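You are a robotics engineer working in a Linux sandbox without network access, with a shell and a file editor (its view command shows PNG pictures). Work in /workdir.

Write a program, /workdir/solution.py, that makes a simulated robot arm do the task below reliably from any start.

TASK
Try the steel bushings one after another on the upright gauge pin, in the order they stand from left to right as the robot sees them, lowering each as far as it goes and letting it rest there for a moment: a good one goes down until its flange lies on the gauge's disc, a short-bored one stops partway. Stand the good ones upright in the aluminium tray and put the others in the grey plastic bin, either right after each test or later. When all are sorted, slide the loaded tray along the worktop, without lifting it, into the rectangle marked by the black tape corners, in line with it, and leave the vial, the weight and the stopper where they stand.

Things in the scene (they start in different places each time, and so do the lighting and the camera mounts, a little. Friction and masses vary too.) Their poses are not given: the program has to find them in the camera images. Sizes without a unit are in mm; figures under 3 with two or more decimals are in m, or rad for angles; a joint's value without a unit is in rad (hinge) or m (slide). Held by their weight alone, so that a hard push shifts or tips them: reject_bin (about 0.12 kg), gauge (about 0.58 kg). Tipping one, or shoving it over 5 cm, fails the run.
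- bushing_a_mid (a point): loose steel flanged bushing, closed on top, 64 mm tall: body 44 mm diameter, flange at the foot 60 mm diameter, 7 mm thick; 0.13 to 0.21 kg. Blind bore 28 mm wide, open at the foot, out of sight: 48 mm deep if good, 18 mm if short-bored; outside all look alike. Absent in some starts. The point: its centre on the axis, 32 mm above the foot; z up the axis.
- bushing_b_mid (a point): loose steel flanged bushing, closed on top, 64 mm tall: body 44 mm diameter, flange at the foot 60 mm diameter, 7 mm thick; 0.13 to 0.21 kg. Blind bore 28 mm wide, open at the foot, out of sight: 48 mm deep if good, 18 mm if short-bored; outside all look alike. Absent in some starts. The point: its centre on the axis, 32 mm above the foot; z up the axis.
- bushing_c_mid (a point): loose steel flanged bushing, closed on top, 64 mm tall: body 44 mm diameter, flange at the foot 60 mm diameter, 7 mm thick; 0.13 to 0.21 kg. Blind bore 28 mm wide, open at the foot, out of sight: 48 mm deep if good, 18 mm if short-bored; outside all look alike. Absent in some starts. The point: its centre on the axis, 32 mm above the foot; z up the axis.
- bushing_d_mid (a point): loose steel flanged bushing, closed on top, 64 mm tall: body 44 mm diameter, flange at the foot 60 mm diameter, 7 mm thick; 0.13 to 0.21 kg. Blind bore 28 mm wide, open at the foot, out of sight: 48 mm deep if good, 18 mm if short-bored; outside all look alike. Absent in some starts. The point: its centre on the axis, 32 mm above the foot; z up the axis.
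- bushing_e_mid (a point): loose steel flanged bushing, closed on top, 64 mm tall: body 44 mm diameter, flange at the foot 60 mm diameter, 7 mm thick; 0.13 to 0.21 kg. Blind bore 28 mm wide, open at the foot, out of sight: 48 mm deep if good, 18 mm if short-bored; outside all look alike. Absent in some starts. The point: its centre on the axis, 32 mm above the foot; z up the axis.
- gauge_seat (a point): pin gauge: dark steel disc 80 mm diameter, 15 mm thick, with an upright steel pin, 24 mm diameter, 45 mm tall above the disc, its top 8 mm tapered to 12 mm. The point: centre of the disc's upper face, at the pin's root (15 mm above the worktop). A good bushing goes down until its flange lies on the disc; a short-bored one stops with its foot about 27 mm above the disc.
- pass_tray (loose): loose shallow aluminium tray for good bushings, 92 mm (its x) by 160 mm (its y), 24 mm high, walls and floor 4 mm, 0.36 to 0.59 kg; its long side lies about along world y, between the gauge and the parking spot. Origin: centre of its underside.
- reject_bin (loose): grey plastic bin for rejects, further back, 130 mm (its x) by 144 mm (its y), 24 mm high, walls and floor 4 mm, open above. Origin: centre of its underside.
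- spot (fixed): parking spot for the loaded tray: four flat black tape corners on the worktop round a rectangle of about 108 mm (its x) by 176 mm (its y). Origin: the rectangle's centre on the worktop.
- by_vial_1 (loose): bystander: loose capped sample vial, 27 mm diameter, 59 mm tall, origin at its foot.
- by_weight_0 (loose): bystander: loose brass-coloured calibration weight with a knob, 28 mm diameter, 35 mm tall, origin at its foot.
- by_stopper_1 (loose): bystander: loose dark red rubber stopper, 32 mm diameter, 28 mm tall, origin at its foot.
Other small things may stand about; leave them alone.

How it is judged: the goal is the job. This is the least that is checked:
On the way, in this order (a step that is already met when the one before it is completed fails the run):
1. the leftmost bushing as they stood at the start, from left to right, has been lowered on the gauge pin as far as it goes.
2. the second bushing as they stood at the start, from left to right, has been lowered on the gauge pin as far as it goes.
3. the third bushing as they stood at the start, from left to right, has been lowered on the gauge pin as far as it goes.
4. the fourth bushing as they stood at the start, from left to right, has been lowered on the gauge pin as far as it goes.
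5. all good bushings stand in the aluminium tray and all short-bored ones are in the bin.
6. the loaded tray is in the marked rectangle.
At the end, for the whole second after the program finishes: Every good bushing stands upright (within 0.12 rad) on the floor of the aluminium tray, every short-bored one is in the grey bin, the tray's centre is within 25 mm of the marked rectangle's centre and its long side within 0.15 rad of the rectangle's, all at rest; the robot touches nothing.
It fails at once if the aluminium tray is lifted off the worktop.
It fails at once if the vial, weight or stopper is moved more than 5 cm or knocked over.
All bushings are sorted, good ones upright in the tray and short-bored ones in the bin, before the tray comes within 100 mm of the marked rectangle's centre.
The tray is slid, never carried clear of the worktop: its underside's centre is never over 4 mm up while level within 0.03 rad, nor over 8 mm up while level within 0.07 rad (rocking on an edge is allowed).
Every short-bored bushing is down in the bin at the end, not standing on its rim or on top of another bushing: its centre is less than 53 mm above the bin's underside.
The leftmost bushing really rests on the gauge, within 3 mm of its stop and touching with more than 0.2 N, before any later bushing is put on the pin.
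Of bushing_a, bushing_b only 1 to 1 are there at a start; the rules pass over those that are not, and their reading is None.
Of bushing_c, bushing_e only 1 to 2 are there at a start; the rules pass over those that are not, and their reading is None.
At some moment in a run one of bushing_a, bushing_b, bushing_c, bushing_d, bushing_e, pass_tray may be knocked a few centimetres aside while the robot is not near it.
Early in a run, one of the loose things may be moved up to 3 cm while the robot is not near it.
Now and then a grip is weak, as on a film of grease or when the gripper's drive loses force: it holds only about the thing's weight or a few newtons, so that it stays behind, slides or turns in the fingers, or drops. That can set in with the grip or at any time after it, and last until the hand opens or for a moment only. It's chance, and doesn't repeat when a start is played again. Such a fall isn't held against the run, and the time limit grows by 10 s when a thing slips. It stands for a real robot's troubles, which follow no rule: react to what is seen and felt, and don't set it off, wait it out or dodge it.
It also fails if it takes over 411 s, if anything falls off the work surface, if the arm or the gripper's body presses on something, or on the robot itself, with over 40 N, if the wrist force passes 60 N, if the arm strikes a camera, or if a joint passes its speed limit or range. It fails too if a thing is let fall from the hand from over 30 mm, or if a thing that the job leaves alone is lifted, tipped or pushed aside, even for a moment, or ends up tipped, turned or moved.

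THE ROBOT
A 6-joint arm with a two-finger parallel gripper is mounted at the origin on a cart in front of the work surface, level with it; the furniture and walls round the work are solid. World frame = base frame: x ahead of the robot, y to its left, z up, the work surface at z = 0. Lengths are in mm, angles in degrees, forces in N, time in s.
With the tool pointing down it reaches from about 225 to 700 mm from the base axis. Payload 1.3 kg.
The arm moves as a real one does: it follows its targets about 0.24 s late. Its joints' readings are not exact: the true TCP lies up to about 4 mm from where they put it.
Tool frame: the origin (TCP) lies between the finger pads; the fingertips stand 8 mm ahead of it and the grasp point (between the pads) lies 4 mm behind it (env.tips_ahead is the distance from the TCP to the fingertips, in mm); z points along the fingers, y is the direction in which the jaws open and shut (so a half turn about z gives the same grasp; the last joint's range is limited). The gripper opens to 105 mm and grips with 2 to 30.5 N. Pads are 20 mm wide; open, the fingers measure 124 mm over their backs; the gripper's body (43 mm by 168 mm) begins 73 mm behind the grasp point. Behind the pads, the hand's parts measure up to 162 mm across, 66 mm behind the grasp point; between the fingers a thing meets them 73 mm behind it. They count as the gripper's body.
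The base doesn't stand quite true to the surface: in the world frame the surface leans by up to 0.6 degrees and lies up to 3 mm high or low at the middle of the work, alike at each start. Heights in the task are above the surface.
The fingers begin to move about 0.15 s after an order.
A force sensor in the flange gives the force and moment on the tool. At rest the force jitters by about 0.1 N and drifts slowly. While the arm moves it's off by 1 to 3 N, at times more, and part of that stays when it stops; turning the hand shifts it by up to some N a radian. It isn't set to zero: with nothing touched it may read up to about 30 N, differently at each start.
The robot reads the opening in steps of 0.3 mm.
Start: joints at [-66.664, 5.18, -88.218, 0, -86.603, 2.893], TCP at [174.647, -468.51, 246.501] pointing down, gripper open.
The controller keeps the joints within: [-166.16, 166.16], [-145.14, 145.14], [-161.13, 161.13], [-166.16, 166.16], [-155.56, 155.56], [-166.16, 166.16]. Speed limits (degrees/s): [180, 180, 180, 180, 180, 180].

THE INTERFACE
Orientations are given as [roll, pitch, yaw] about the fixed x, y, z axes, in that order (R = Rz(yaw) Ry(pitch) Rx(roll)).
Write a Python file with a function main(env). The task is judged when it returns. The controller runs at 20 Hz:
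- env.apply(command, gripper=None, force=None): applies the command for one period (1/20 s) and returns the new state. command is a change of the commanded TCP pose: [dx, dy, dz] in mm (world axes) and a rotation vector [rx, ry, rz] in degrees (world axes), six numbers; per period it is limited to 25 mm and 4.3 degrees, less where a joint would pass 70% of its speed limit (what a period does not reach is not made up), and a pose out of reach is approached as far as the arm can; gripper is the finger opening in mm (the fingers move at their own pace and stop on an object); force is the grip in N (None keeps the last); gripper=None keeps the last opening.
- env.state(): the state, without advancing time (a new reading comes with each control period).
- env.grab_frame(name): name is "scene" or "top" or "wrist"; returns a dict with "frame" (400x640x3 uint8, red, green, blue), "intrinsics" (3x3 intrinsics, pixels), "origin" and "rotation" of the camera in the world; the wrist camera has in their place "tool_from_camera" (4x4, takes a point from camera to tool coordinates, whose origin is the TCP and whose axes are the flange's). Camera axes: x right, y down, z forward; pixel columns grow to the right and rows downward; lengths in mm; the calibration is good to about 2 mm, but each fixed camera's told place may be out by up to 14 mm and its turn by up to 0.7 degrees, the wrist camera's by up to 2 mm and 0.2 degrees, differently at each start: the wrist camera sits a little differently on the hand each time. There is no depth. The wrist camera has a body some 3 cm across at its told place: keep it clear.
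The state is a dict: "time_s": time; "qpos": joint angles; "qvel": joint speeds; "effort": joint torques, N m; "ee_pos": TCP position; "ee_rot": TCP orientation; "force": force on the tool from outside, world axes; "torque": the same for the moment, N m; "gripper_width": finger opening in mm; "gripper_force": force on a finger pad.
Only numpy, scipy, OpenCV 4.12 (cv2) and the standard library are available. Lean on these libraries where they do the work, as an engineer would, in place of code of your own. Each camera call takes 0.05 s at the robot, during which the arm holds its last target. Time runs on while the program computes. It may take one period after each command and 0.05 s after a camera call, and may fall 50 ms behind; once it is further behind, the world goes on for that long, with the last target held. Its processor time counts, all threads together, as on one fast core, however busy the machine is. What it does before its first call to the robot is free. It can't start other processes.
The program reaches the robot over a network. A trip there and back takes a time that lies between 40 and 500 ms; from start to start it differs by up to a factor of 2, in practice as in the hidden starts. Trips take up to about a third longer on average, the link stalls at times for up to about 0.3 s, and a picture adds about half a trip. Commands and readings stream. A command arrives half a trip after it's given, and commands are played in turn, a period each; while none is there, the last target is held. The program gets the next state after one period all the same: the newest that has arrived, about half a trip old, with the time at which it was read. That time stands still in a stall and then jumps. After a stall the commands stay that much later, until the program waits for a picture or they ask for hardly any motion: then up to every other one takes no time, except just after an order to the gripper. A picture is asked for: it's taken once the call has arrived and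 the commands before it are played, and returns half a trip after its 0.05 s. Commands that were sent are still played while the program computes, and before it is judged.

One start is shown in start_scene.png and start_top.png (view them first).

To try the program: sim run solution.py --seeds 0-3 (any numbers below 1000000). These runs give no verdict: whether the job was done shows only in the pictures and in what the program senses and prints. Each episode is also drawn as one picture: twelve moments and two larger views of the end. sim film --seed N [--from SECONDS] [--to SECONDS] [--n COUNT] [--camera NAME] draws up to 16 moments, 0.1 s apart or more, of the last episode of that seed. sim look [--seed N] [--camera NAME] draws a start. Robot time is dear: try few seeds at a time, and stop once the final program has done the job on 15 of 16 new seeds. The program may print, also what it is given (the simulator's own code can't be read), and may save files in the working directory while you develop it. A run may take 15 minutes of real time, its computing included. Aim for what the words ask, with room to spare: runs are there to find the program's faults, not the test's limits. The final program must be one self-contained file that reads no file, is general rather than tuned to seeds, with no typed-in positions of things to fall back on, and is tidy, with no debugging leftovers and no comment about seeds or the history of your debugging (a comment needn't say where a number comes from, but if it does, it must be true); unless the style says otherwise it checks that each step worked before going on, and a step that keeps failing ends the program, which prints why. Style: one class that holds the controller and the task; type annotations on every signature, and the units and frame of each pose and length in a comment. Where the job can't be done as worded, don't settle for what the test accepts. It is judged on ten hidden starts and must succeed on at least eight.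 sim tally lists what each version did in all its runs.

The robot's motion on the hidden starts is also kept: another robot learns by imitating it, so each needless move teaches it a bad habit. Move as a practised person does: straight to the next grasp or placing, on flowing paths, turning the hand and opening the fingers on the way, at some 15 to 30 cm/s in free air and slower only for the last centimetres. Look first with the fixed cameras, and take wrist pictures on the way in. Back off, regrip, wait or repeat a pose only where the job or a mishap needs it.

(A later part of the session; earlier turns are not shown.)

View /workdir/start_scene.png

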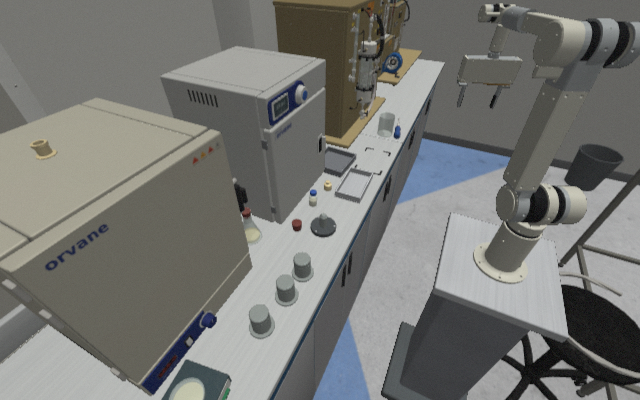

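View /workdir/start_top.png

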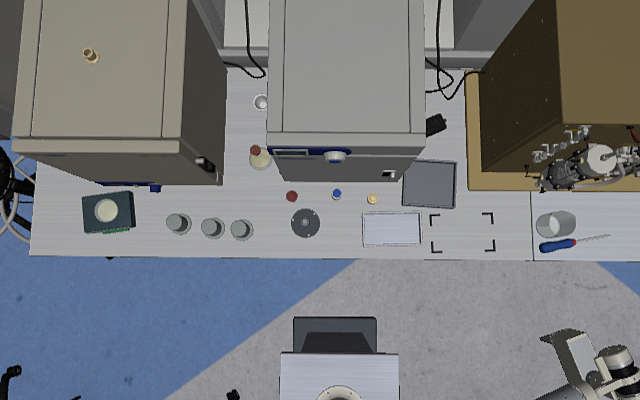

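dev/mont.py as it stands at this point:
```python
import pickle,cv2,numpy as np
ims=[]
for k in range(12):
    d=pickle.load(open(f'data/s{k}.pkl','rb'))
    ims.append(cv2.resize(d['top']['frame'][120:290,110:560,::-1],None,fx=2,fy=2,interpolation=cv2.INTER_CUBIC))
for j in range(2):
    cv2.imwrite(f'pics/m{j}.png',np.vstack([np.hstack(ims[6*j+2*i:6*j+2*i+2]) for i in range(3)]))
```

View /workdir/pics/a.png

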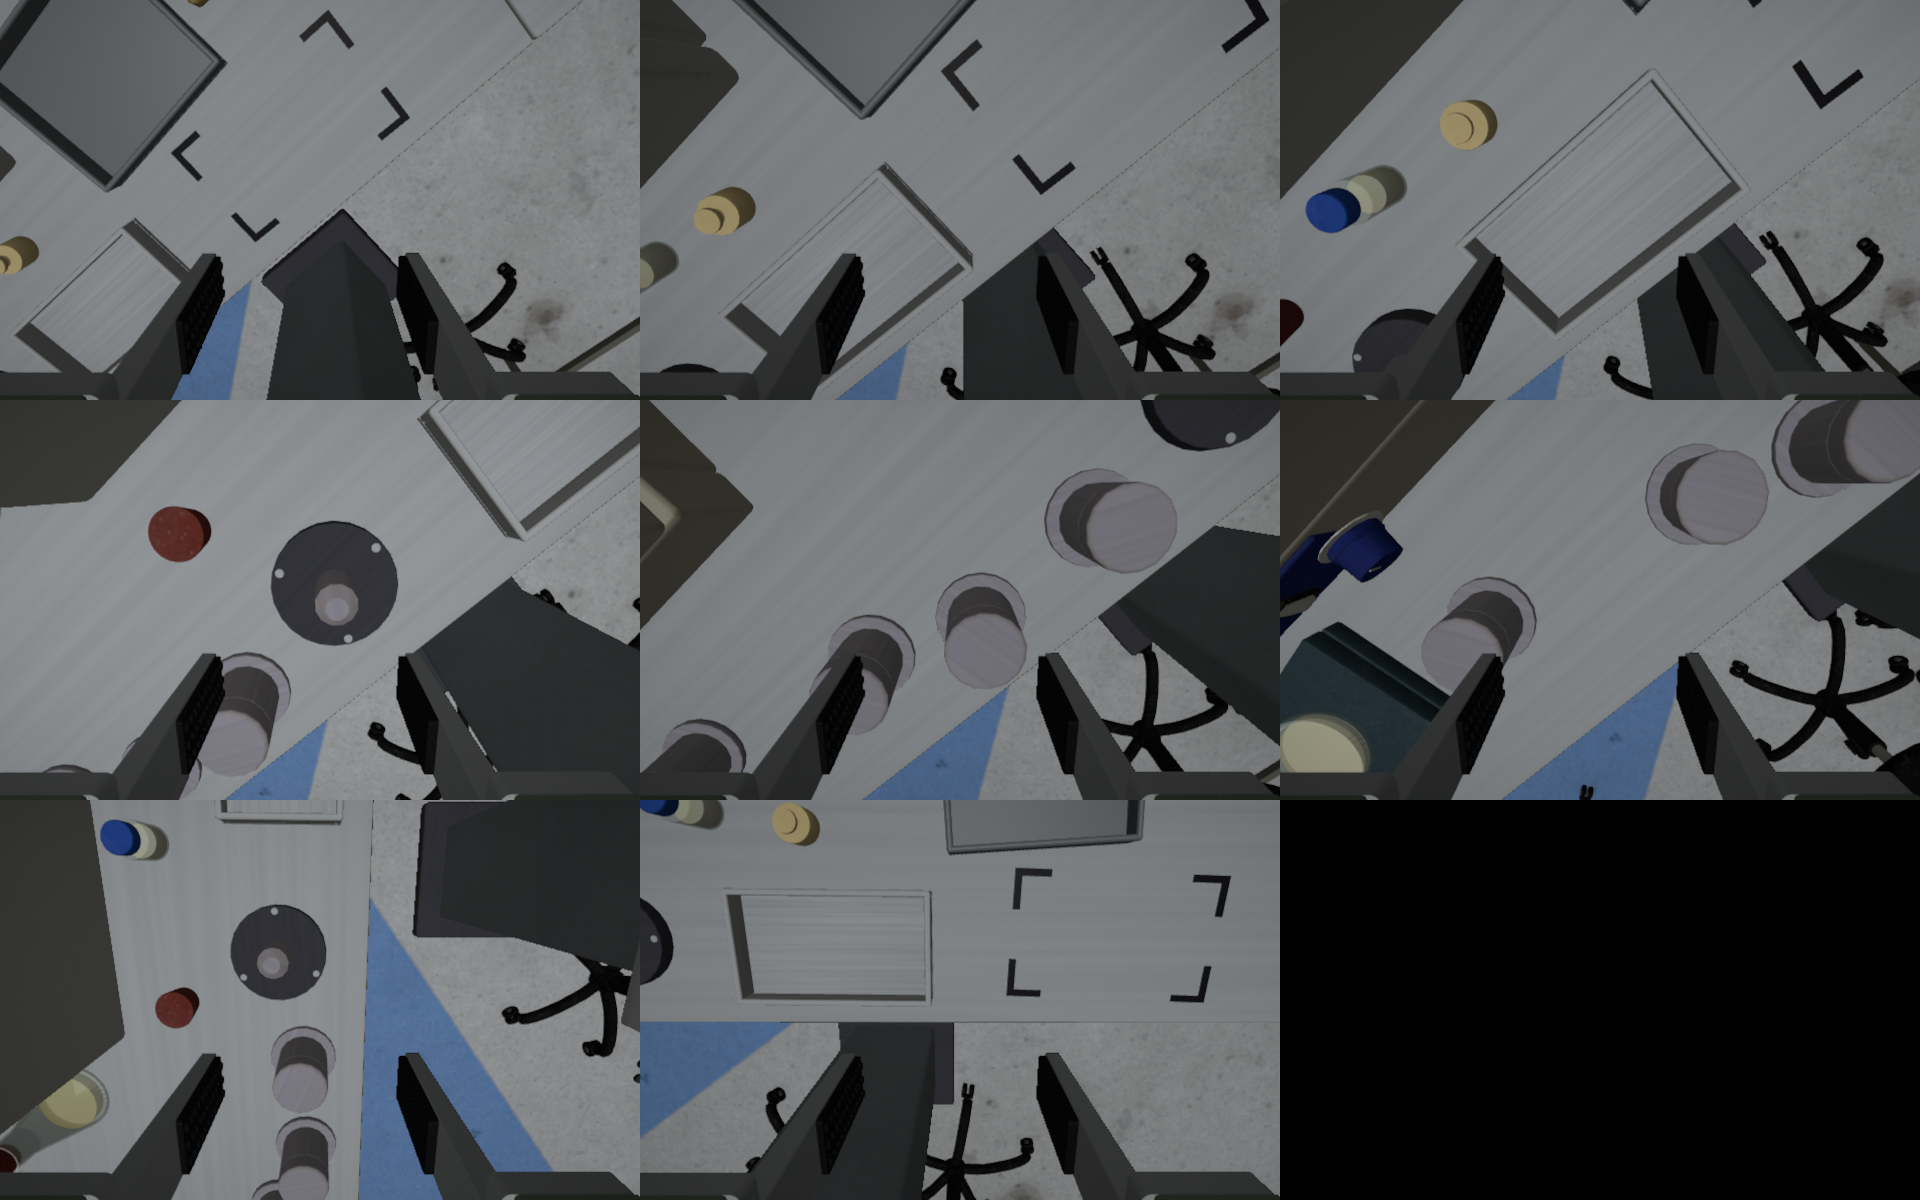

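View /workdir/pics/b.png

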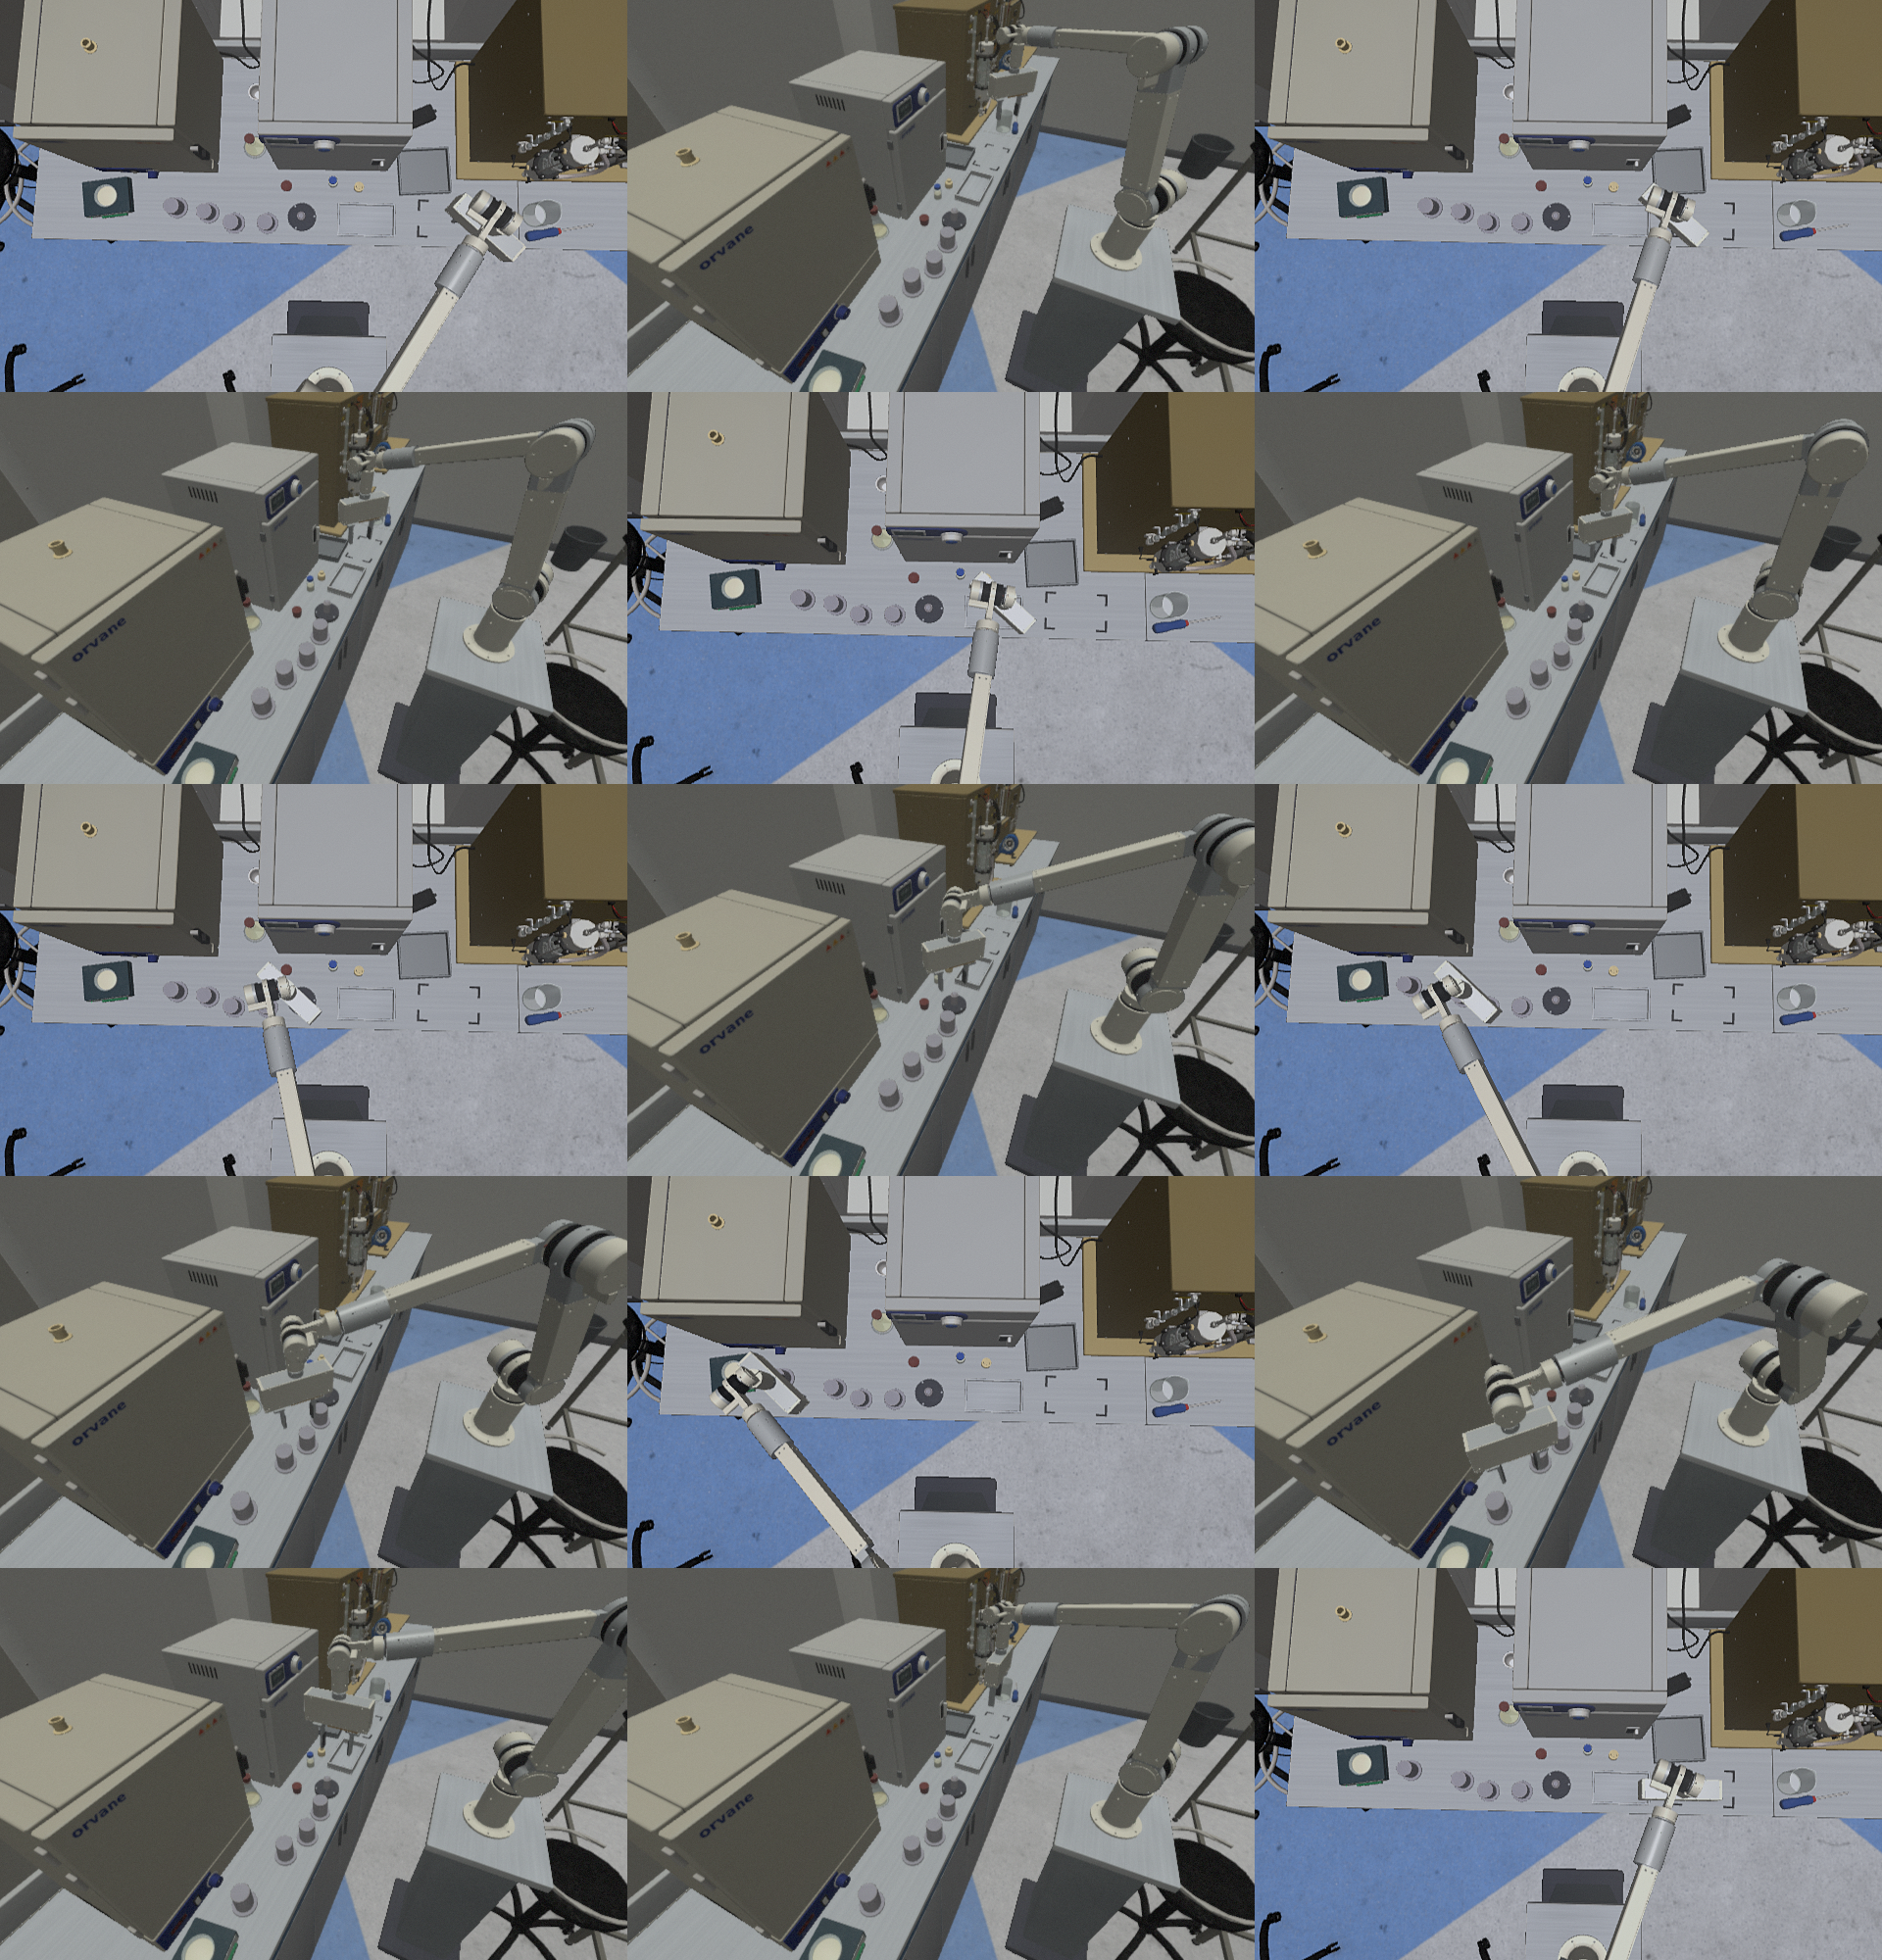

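```bash
cd /workdir; cat > dev/v2.py <<'E'
import pickle,cv2,numpy as np
from scipy.spatial.transform import Rotation as Ro
log,pics=pickle.load(open('data/e0.pkl','rb'))
print(len(pics))
log,pics=pickle.load(open('data/e1.pkl','rb'))
for e in (0,1):
  log,pics=pickle.load(open(f'data/e{e}.pkl','rb'))
  st=[(f,s) for t,n,f,s in pics if t=='still']
  def bp(i,u,v,z=0):
    f,s=st[i];R=Ro.from_euler('xyz',s['ee_rot'],degrees=True).as_matrix();T=np.array(f['tool_from_camera'])
    o=s['ee_pos']+R@T[:3,3];d=R@T[:3,:3]@np.linalg.inv(f['intrinsics'])@[u,v,1]
    return (o+d*(z-o[2])/d[2]).round(1)
  if e==0:
    print('mid oven',bp(3,90,98),bp(3,178,2),bp(2,2,190),bp(2,180,2),bp(1,98,76),bp(6,124,232),bp(6,92,2))
    print('left oven',bp(4,112,106),bp(4,2,225),bp(5,215,2),bp(5,95,125), 'knob',bp(5,122,148,45),bp(5,92,180,45))
    print('edge',bp(7,100,222),bp(7,500,222))
  z=lambda i,a,b,c,d:cv2.resize(np.clip(st[i][0]['frame'][a:b,c:d,::-1]*1.6,0,255).astype('u1'),None,fx=3,fy=3,interpolation=cv2.INTER_CUBIC)
  im=np.hstack([z(4,50,330,250,560),z(2,60,340,170,480)])
  out=im if e==0 else np.vstack([out,im])
cv2.imwrite('pics/a.png',out)
E
python3 dev/v2.py
```

View /workdir/pics/a.png

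```text
30
mid oven [620.6 159.5   0. ] [620.6  78.2   0. ] [622.2  50.3   0. ] [ 619.8 -122.6    0. ] [ 621.2 -148.6    0. ] [625.2 158.4   0. ] [623.1 -34.    0. ]
left oven [608.3 333.1   0. ] [607.6 451.2   0. ] [606.1 402.1   0. ] [607.9 510.3   0. ] knob [577.  487.1  45. ] [576.6 512.8  45. ]
edge [401.6  -4.1   0. ] [ 401.7 -369.8    0. ]
```

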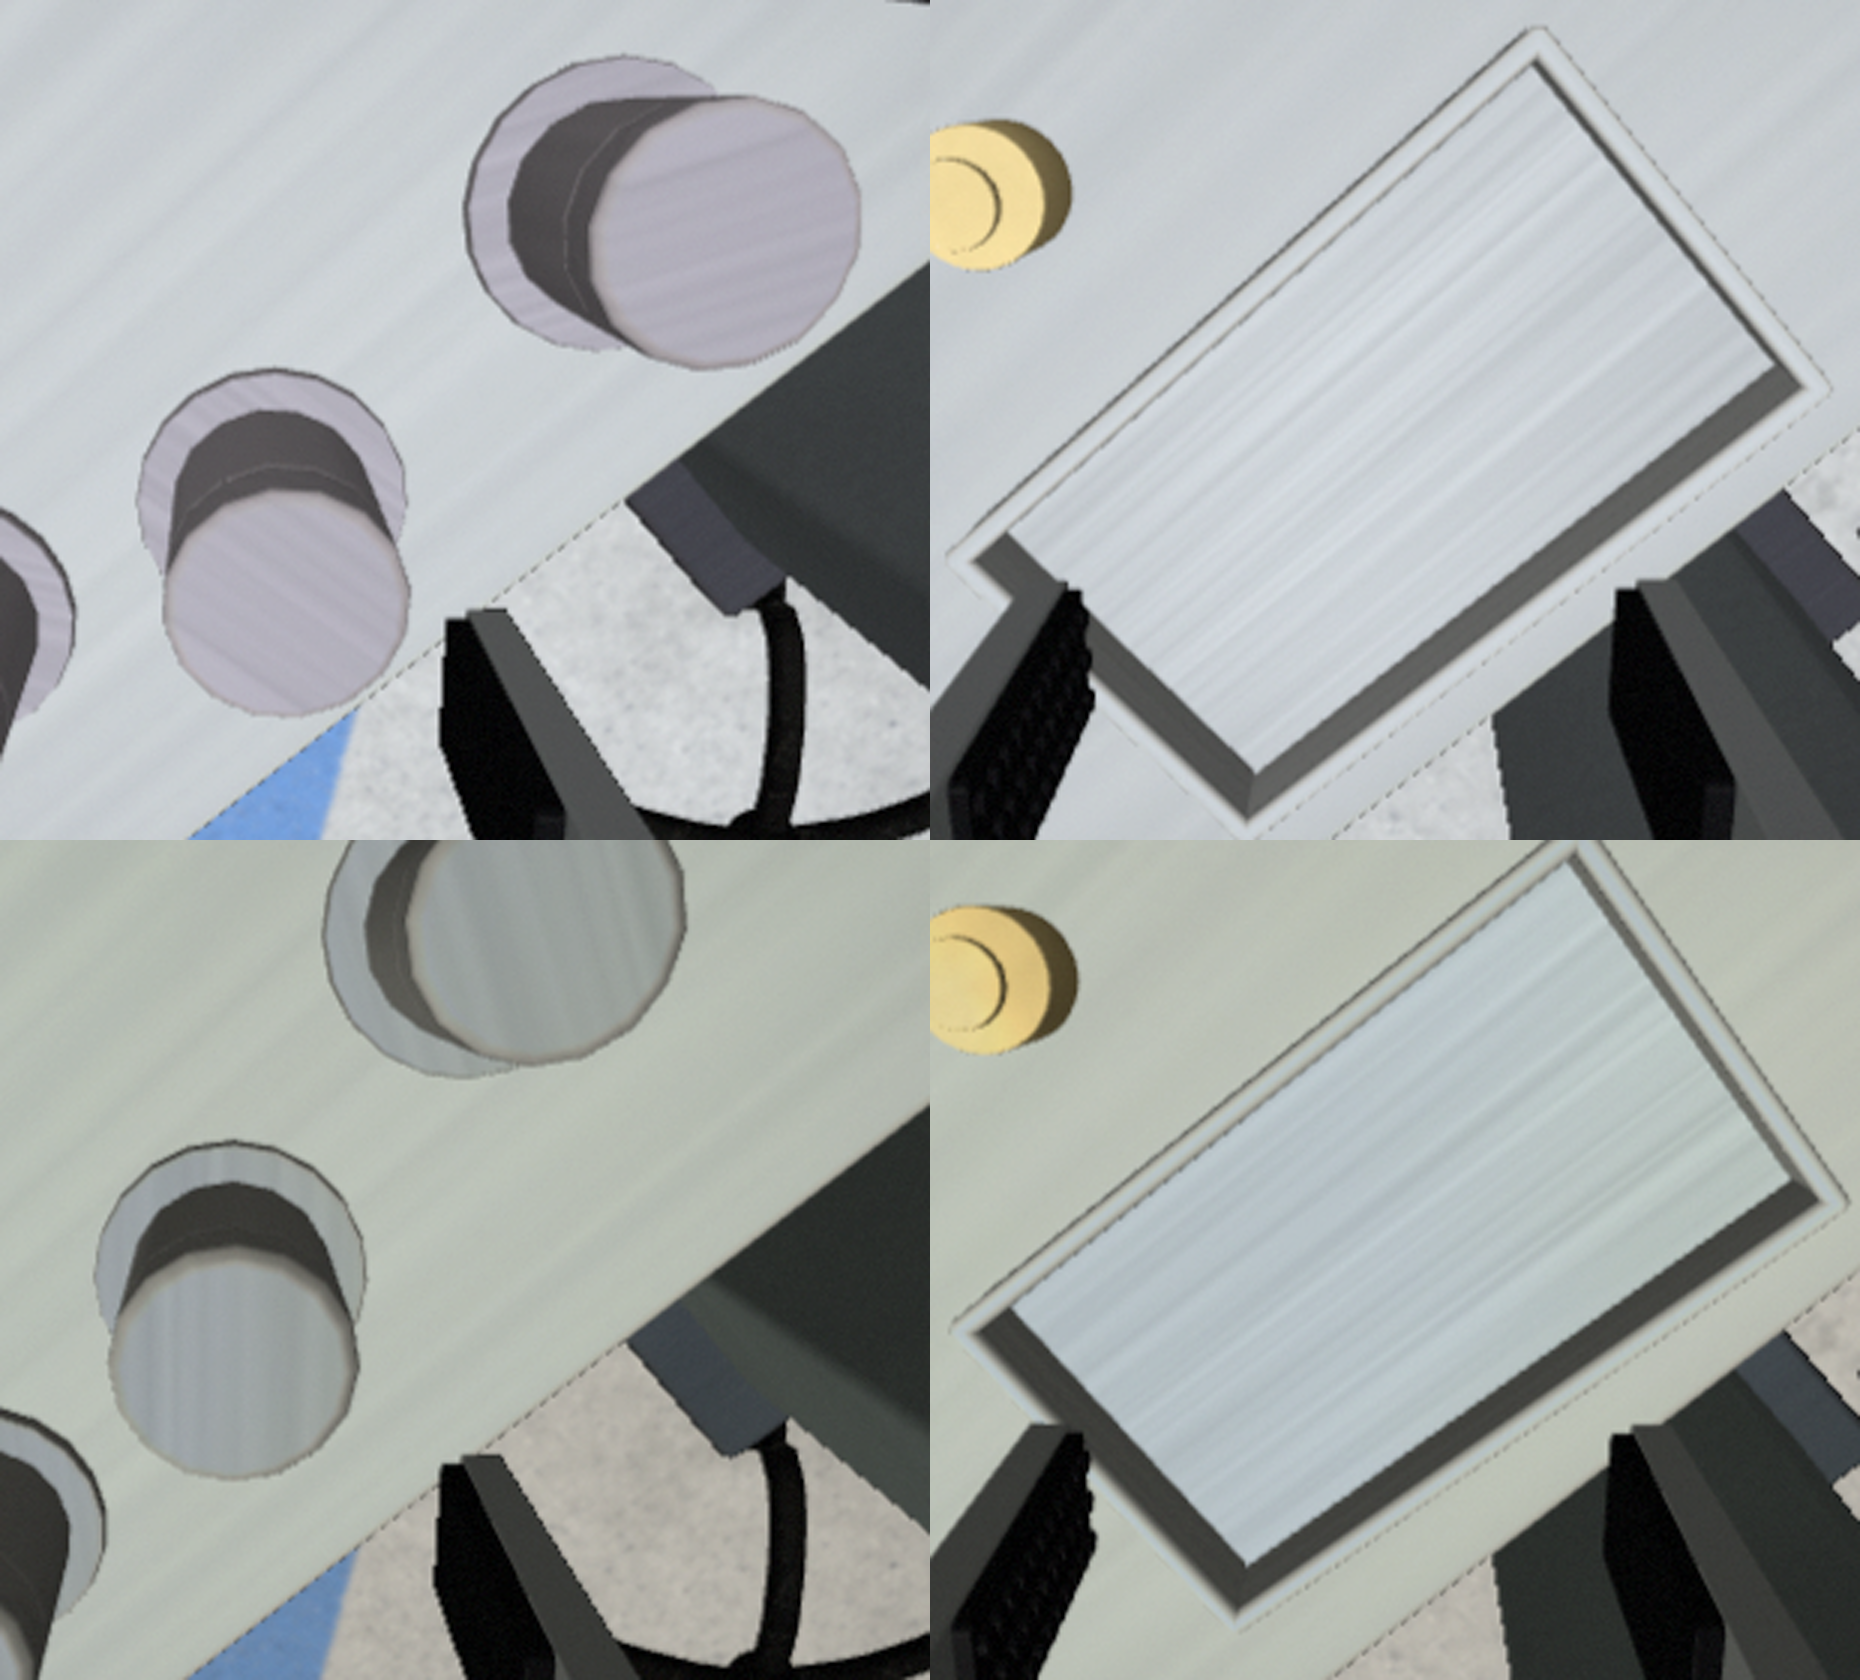

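```bash
cd /workdir; cat > dev/vision.py <<'E'
from __future__ import annotations

from types import SimpleNamespace
from typing import Any, Callable, Sequence

import cv2
import numpy as np
from scipy.ndimage import maximum_filter
from scipy.spatial.transform import Rotation

Array = np.ndarray
View = SimpleNamespace  # a picture and its camera, see make_view
Fit = SimpleNamespace   # a thing found in a picture, see refine

# Sizes of the things, mm. A thing's own frame has its origin at the centre of its underside, z up.
BODY_R, FLANGE_R, FLANGE_H, BUSHING_H = 22.0, 30.0, 7.0, 64.0
DISC_R, DISC_H, PIN_R, PIN_TOP = 40.0, 15.0, 12.0, 60.0
SHORT_STOP = 27.0  # foot of a short-bored bushing above the disc
WALL, RIM_H = 4.0, 24.0
HALF = {"tray": (46.0, 80.0), "bin": (65.0, 72.0), "spot": (54.0, 88.0)}  # half sizes along x, y
TAPE_ARM, TAPE_W = 30.0, 5.0
CYLINDERS = {"bushing": ((FLANGE_R - 0.2, 0.0, FLANGE_H), (BODY_R - 0.3, FLANGE_H, BUSHING_H - 0.4)),
             "gauge": ((DISC_R - 0.1, 0.0, DISC_H), (PIN_R, DISC_H, PIN_TOP - 8.0))}  # radius, z from, z to


# ---------------------------------------------------------------- vision
# A thing's pose is [x, y, z, roll, pitch, yaw]: its origin in mm and its turn in degrees, world frame.

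def turn(rpy: Sequence[float]) -> Array:
    """Rotation matrix of [roll, pitch, yaw] in degrees."""
    return Rotation.from_euler("xyz", rpy, degrees=True).as_matrix()


def make_view(frame: dict, origin: Array, axes: Array) -> View:
    """Prepare a picture. origin (mm) and axes (3x3) are the camera's, in the world frame."""
    image = cv2.GaussianBlur(frame["frame"].astype(np.float32), (0, 0), 0.7)
    image = np.log(image + 25.0) * 100.0
    gx, gy = (cv2.Sobel(image, cv2.CV_32F, *d, scale=0.125) for d in ((1, 0), (0, 1)))
    mean = np.full((1, 3), 1 / 3, np.float32)
    xx, yy, xy = (cv2.transform(a * b, mean) for a, b in ((gx, gx), (gy, gy), (gx, gy)))
    # Edge direction as a doubled angle; its length saturates, so faint edges count like strong ones.
    field = cv2.merge([xx - yy, 2 * xy]) / (xx + yy + 1.5 ** 2)[..., None]
    return View(image=image, field=field, origin=np.asarray(origin, float), axes=axes,
                intrinsics=np.asarray(frame["intrinsics"], float), hidden=np.zeros(image.shape[:2], np.uint8))


def project(view: View, points: Array) -> Array:
    """Pixels (column, row) of world points in mm."""
    p = (points - view.origin) @ (view.axes @ view.intrinsics.T)
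    return p[..., :2] / np.maximum(p[..., 2:], 1.0)


def sample(image: Array, pixels: Array) -> Array:
    """Bilinear values of an image at pixels of shape (rows, columns, 2); zero outside it."""
    return cv2.remap(image, pixels.astype(np.float32), None, cv2.INTER_LINEAR)


def hide(view: View, points: Array) -> None:
    """Mark the convex hull of world points (mm) as blocking the view."""
    hull = cv2.convexHull(np.clip(project(view, points), -5e3, 5e3).astype(np.int32))
    cv2.fillConvexPoly(view.hidden, hull, 1)


def ring(radius: float, z: float, count: int) -> Array:
    """Points on a level circle, mm, in the thing's frame."""
    a = np.linspace(0, 2 * np.pi, count, endpoint=False)
    return np.c_[radius * np.cos(a), radius * np.sin(a), np.full(count, z)]


def hide_bushing(view: View, pose: Array) -> None:
    """Mark a bushing at the given world pose as blocking the view."""
    for radius, low, high in CYLINDERS["bushing"]:
        hide(view, np.r_[ring(radius + 2, low, 24), ring(radius + 2, high, 24)] @ turn(pose[3:]).T + pose[:3])


def is_solid(kind: str, p: Array) -> Array:
    """Whether points (mm, thing's frame) lie inside the thing."""
    x, y, z = np.abs(p[..., 0]), np.abs(p[..., 1]), p[..., 2]
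    if kind in CYLINDERS:
        r = np.hypot(x, y)
        return np.any([(r < radius - 0.05) & (z > low) & (z < high) for radius, low, high in CYLINDERS[kind]], axis=0)
    hx, hy = HALF[kind]
    hollow = (x <= hx - WALL + 0.01) & (y <= hy - WALL + 0.01) & (z >= WALL)
    return (x < hx - 0.01) & (y < hy - 0.01) & (z > 0) & (z < RIM_H) & ~hollow & (kind != "spot")


def outline(kind: str, eye: Array, step: float) -> tuple[Array, Array]:
    """Points, step mm apart, and unit tangents of the edges seen from eye; all in the thing's frame, mm."""
    points, tangents = [], []

    def line(a: Sequence[float], b: Sequence[float]) -> None:
        run = np.subtract(b, a)
        count = max(2, round(np.linalg.norm(run) / step))
        points.append(a + np.outer((np.arange(count) + 0.5) / count, run))
        tangents.append(np.tile(run / np.linalg.norm(run), (count, 1)))

    if kind in CYLINDERS:
        for radius, low, high in CYLINDERS[kind]:
            for z in (low, high):
                points.append(ring(radius, z, round(2 * np.pi * radius / step)))
                tangents.append(np.cross([0, 0, 1], points[-1]) / radius)
            distance = np.hypot(*eye[:2])
            if distance > 2 * radius:
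                for side in (-1, 1):
                    a = np.arctan2(eye[1], eye[0]) + side * np.arccos(radius / distance)
                    line(*([radius * np.cos(a), radius * np.sin(a), z] for z in (low, high)))
    elif kind == "spot":
        for sx, sy in ((1, 1), (1, -1), (-1, 1), (-1, -1)):
            for inset in (0.0, TAPE_W):
                x, y = np.subtract(HALF[kind], inset)
                line([sx * x, sy * y, 0], [sx * (HALF[kind][0] - TAPE_ARM), sy * y, 0])
                line([sx * x, sy * y, 0], [sx * x, sy * (HALF[kind][1] - TAPE_ARM), 0])
    else:
        for inset, z in ((0.3, RIM_H - 0.3), (WALL, RIM_H - 0.3), (WALL, WALL), (0.0, 0.3)):
            x, y = np.subtract(HALF[kind], inset)
            corners = [[x, y, z], [-x, y, z], [-x, -y, z], [x, -y, z]]
            for i in range(4):
                line(corners[i - 1], corners[i])
    p, t = np.concatenate(points), np.concatenate(tangents)
    rays = (eye - p) / np.linalg.norm(eye - p, axis=1, keepdims=True)
    seen = ~is_solid(kind, p[:, None] + rays[:, None] * np.geomspace(1.5, 70, 16)[:, None]).any(axis=1)
    return p[seen], t[seen]


def edges_at(view: View, kind: str, pose: Array, step: float) -> tuple[Array, Array]:
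    """The thing's visible edge points (mm, its own frame) and their unit normals in the picture."""
    axes = turn(pose[3:])
    points, tangents = outline(kind, (view.origin - pose[:3]) @ axes, step)
    world = points @ axes.T + pose[:3]
    along = project(view, world + tangents @ axes.T) - project(view, world)
    return points, along[:, ::-1] * [1, -1] / np.maximum(np.linalg.norm(along, axis=1, keepdims=True), 1e-9)


def search(view: View, kind: str, pose: Array, reach: Sequence[float], yaws: Sequence[float] = (0.0,),
           count: int = 1, grid: float = 2.5) -> list[Array]:
    """The best-matching world poses within reach (x, y; mm) of pose, trying the added yaws (degrees)."""
    dx, dy = (np.arange(-r, r + 0.1, grid) for r in reach)
    shifts = np.stack(np.meshgrid(dx, dy, [0.0], indexing="ij"), -1).reshape(-1, 3)
    matrix = view.axes @ view.intrinsics.T
    moved = (shifts @ matrix).astype(np.float32)
    pixel = np.linalg.norm(pose[:3] - view.origin) / view.intrinsics[0, 0]
    field = cv2.GaussianBlur(view.field * (1 - view.hidden)[..., None], (0, 0), max(0.5 * grid / pixel, 0.3))
    scores = []
    for yaw in yaws:
        trial = pose + [0, 0, 0, 0, 0, yaw]
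        points, n = edges_at(view, kind, trial, 7.0 if kind in ("bushing", "gauge", "spot") else 16.0)
        base = ((points @ turn(trial[3:]).T + trial[:3] - view.origin) @ matrix).astype(np.float32)
        u, v, w = (moved[:, i, None] + base[:, i] for i in range(3))
        wanted = np.c_[n[:, 0] ** 2 - n[:, 1] ** 2, 2 * n[:, 0] * n[:, 1]].astype(np.float32)
        found = cv2.remap(field, u / w, v / w, cv2.INTER_LINEAR)
        scores.append((found.reshape(len(shifts), -1) @ wanted.ravel()).reshape(len(dx), len(dy)) / len(points))
    best, which = np.max(scores, axis=0), np.argmax(scores, axis=0)
    peaks = np.argwhere(best == maximum_filter(best, int(24 / grid) | 1))
    peaks = sorted(peaks, key=lambda ij: -best[tuple(ij)])[:count]
    return [pose + [dx[i], dy[j], 0, 0, 0, yaws[which[i, j]]] for i, j in peaks]


def refine(view: View, kind: str, pose: Array, free: Sequence[int]) -> Fit:
    """Fit the free entries of a world pose to the picture's edges.

    Returns the pose, `seen` (share of the edges in view) and `match` (share of those found in place).
    """
    pose, free = np.array(pose, float), list(free)
    pixel = np.linalg.norm(pose[:3] - view.origin) / view.intrinsics[0, 0]  # mm per pixel
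    for window in (3.5, 2.5, 1.5, 1.2):  # mm
        points, normals = edges_at(view, kind, pose, 3.0)
        trials = np.r_[[pose], pose + 0.1 * np.eye(6)[free]]
        pixels = project(view, points @ turn(trials[:, 3:]).transpose(0, 2, 1) + trials[:, None, :3])
        half = max(window / pixel, 1.25)
        offsets = np.arange(-np.ceil(2 * half) - 1, np.ceil(2 * half) + 1.5) / 2
        strip = pixels[0][:, None] + normals[:, None] * offsets[:, None]
        seen = sample(1 - view.hidden.astype(np.float32), strip).min(axis=1) > 0.99
        profile = sample(view.image, strip)
        slope = np.sqrt(((profile[:, 2:] - profile[:, :-2]) ** 2).mean(axis=2))
        peak = (slope[:, 1:-1] >= slope[:, :-2]) & (slope[:, 1:-1] > slope[:, 2:])
        merit = peak * np.sqrt(slope[:, 1:-1]) * np.exp(-(offsets[2:-2] / half) ** 2)
        rows, k = np.arange(len(points)), merit.argmax(axis=1)
        a, b, c = (slope[rows, k + i] for i in range(3))
        miss = offsets[k + 2] + 0.25 * np.clip((a - c) / np.minimum(a - 2 * b + c, -1e-6), -1, 1)
        direction = sample(view.field, (pixels[0] + normals * miss[:, None])[None])[0]
        agree = (direction[:, 0] * (normals[:, 0] ** 2 - normals[:, 1] ** 2)
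                 + direction[:, 1] * 2 * normals[:, 0] * normals[:, 1])
        weight = seen * peak[rows, k] * np.clip(agree, 0, 1) ** 2
        jacobian = ((pixels[1:] - pixels[0]) * normals).sum(axis=2).T / 0.1
        change = np.zeros(len(free))
        for _ in range(4):
            w = weight / (1 + ((miss - jacobian @ change) / (0.4 * half)) ** 2)
            change = np.linalg.solve(jacobian.T * w @ jacobian + 0.02 * np.eye(len(free)), jacobian.T @ (w * miss))
        pose[free] += change
    in_place = (weight > 0.1) & (np.abs(miss - jacobian @ change) < max(0.9 / pixel, 0.8))
    return Fit(pose=pose, seen=seen.mean(), match=in_place.sum() / max(seen.sum(), 1))
E
cat > dev/tv.py <<'E'
import pickle,sys,time
sys.path.insert(0,'dev')
from vision import *
cv2.setNumThreads(1)
np.set_printoptions(precision=1,suppress=True,linewidth=200)
def draw(v,frame,fits,s=3):
    im=cv2.resize(frame[...,::-1],None,fx=s,fy=s,interpolation=cv2.INTER_CUBIC)
    for k,f in fits:
        p,_=edges_at(v,k,f.pose,4.)
        for q in project(v,p@turn(f.pose[3:]).T+f.pose[:3]): cv2.circle(im,tuple(int(round(x)) for x in (q+.5)*s-.5),1,(0,0,255),-1)
    return im
def P(x,y,z=0,yaw=0): return np.array([x,y,z,0,0,yaw],float)
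def wview(f,s):
    R=turn(s['ee_rot']);T=np.array(f['tool_from_camera']); return make_view(f,s['ee_pos']+R@T[:3,3],R@T[:3,:3])
if __name__=='__main__':
  ims=[]
  for k in range(12):
    f=pickle.load(open(f'data/s{k}.pkl','rb'))['top']; t=time.process_time()
    v=make_view(f,f['origin'],turn(f['rotation'])); fits=[]
    for kind,p,r,yaws,n,free in (('gauge',P(500,0),(120,400),[0],2,[0,1]),('bushing',P(500,330),(100,220),[0],6,[0,1]),('tray',P(500,-100),(60,90),np.arange(-12,13,4),2,[0,1,5]),('spot',P(500,-340),(60,90),np.arange(-12,13,4),2,[0,1,5]),('bin',P(620,-240),(60,90),np.arange(-12,13,4),2,[0,1,5])):
        fs=[refine(v,kind,q,free) for q in search(v,kind,p,r,yaws,n)]
        print(k,kind,[(x.pose[[0,1,5]].round().astype(int).tolist(),round(float(x.match),2)) for x in fs])
        fits+=[(kind,x) for x in (fs[:1] if kind!='bushing' else fs[:4])]
    print(time.process_time()-t)
    ims.append(draw(v,f['frame'],fits)[420:840,420:1620])
  cv2.imwrite('pics/a.png',np.vstack([ims[i] for i in (0,6,9,11)]))
E
python3 dev/tv.py
```

View /workdir/pics/a.png

```text
0 gauge [([506, 89, 0], 0.92), ([573, 139, 0], 0.23)]
0 bushing [([502, 267, 0], 0.81), ([505, 447, 0], 0.83), ([491, 360, 0], 0.75), ([568, 143, 0], 0.16), ([436, 296, 0], 0.24), ([435, 336, 0], 0.22)]
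0 tray [([494, -90, 1], 0.72), ([456, -88, 0], 0.37)]
0 spot [([485, -349, 3], 0.88), ([551, -341, 0], 0.23)]
0 bin [([621, -259, 2], 0.69), ([623, -179, -3], 0.23)]
1.8140342960000002
1 gauge [([481, 115, 0], 0.89), ([482, 362, 0], 0.32)]
1 bushing [([470, 461, 0], 0.85), ([462, 290, 0], 0.82), ([471, 365, 0], 0.87), ([494, 107, 0], 0.24), ([467, 124, 0], 0.27), ([472, 110, 0], 0.23)]
1 tray [([469, -110, 4], 0.8), ([561, -98, 4], 0.46)]
1 spot [([473, -286, 0], 0.85), ([535, -417, 0], 0.33)]
1 bin [([603, -246, 3], 0.75), ([561, -248, 8], 0.24)]
1.2653624869999995
2 gauge [([519, 95, 0], 0.9), ([490, 366, 0], 0.26)]
2 bushing [([495, 449, 0], 0.81), ([488, 277, 0], 0.79), ([482, 362, 0], 0.81), ([510, 192, 0], 0.78), ([576, 137, 0], 0.23), ([509, 109, 0], 0.33)]
2 tray [([489, -101, -4], 0.8), ([462, -103, 1], 0.37)]
2 spot [([494, -340, 1], 0.85), ([557, -345, 1], 0.2)]
2 bin [([621, -243, 3], 0.68), ([623, -278, 3], 0.36)]
1.3279649610000002
3 gauge [([507, 71, 0], 0.93), ([474, 357, 0], 0.27)]
3 bushing [([464, 435, 0], 0.82), ([478, 274, 0], 0.82), ([476, 184, 0], 0.78), ([463, 358, 0], 0.79), ([425, 197, 0], 0.32), ([428, 289, 0], 0.37)]
3 tray [([472, -92, -5], 0.77), ([445, -90, -2], 0.46)]
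3 spot [([472, -345, -2], 0.85), ([545, -348, -3], 0.35)]
3 bin [([613, -265, 0], 0.7), ([618, -179, -4], 0.27)]
1.2988541519999997
4 gauge [([484, 67, 0], 0.91), ([498, 335, 0], 0.3)]
4 bushing [([488, 340, 0], 0.78), ([477, 260, 0], 0.75), ([461, 426, 0], 0.81), ([426, 271, 0], 0.36), ([585, 115, 0], 0.12), ([562, 117, 0], 0.13)]
4 tray [([479, -112, 2], 0.83), ([451, -113, 1], 0.42)]
4 spot [([477, -340, 2], 0.89), ([543, -338, 0], 0.24)]
4 bin [([614, -279, 4], 0.76), ([625, -145, 0], 0.29)]
1.2553422969999994
5 gauge [([490, 81, 0], 0.94), ([565, -1, 0], 0.24)]
5 bushing [([469, 278, 0], 0.82), ([492, 442, 0], 0.83), ([490, 196, 0], 0.81), ([421, 288, 0], 0.34), ([552, 156, 0], 0.16), ([575, 146, 0], 0.21)]
5 tray [([468, -80, -3], 0.66), ([558, -92, 0], 0.46)]
5 spot [([464, -295, 1], 0.74), ([526, -431, -1], 0.38)]
5 bin [([601, -242, 0], 0.72), ([601, -270, 0], 0.48)]
1.3567630089999998
6 gauge [([477, 80, 0], 0.92), ([492, 342, 0], 0.29)]
6 bushing [([494, 437, 0], 0.73), ([481, 345, 0], 0.77), ([457, 178, 0], 0.71), ([455, 271, 0], 0.68), ([423, 113, 0], 0.32), ([551, 128, 0], 0.17)]
6 tray [([470, -100, 0], 0.76), ([559, -115, 0], 0.37)]
6 spot [([481, -338, -2], 0.89), ([550, -336, -6], 0.18)]
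6 bin [([615, -264, 4], 0.73), ([565, -267, 4], 0.21)]
1.3442742550000002
7 gauge [([497, 69, 0], 0.97), ([500, 349, 0], 0.26)]
7 bushing [([499, 186, 0], 0.8), ([482, 441, 0], 0.86), ([489, 351, 0], 0.83), ([467, 266, 0], 0.77), ([559, 140, 0], 0.17), ([423, 289, 0], 0.25)]
7 tray [([479, -93, 0], 0.73), ([482, -48, -3], 0.33)]
7 spot [([488, -357, -4], 0.88), ([552, -361, -2], 0.28)]
7 bin [([617, -262, -3], 0.69), ([580, -261, -2], 0.23)]
1.3209877530000007
8 gauge [([488, 70, 0], 0.96), ([474, 343, 0], 0.31)]
8 bushing [([463, 346, 0], 0.79), ([465, 259, 0], 0.82), ([469, 179, 0], 0.73), ([474, 438, 0], 0.81), ([426, 190, 0], 0.34), ([427, 393, 0], 0.3)]
8 tray [([477, -130, -1], 0.81), ([450, -129, 0], 0.53)]
8 spot [([473, -355, 2], 0.87), ([542, -348, 1], 0.18)]
8 bin [([614, -272, -2], 0.64), ([624, -195, -7], 0.25)]
1.4005154619999995
9 gauge [([525, 103, 0], 0.96), ([484, 354, 0], 0.33)]
9 bushing [([503, 450, 0], 0.76), ([474, 359, 0], 0.75), ([472, 279, 0], 0.77), ([516, 108, 0], 0.25), ([539, 110, 0], 0.17), ([578, 147, 0], 0.22)]
9 tray [([495, -107, -4], 0.79), ([461, -106, 0], 0.37)]
9 spot [([487, -362, 4], 0.87), ([554, -355, -1], 0.17)]
9 bin [([623, -245, 2], 0.65), ([625, -277, 0], 0.43)]
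1.2967528339999994
10 gauge [([483, 102, 0], 0.87), ([485, 369, 0], 0.34)]
10 bushing [([476, 365, 0], 0.84), ([499, 441, 0], 0.84), ([482, 278, 0], 0.81), ([468, 112, 0], 0.24), ([423, 117, 0], 0.23), ([564, 141, 0], 0.17)]
10 tray [([473, -103, 1], 0.83), ([561, -106, 1], 0.47)]
10 spot [([474, -352, -3], 0.89), ([541, -429, 1], 0.28)]
10 bin [([606, -255, 1], 0.73), ([596, -187, 14], 0.23)]
1.3083702539999997
11 gauge [([478, 82, 0], 0.92), ([559, -9, 0], 0.24)]
11 bushing [([445, 438, 0], 0.75), ([468, 266, 0], 0.71), ([472, 184, 0], 0.74), ([598, 374, 0], 0.22), ([539, 126, 0], 0.18), ([410, 117, 0], 0.19)]
11 tray [([458, -100, -3], 0.83), ([550, -110, -2], 0.33)]
11 spot [([464, -361, -3], 0.88), ([534, -358, -2], 0.23)]
11 bin [([597, -261, 4], 0.78), ([583, -193, 14], 0.18)]
1.3449785100000007
```

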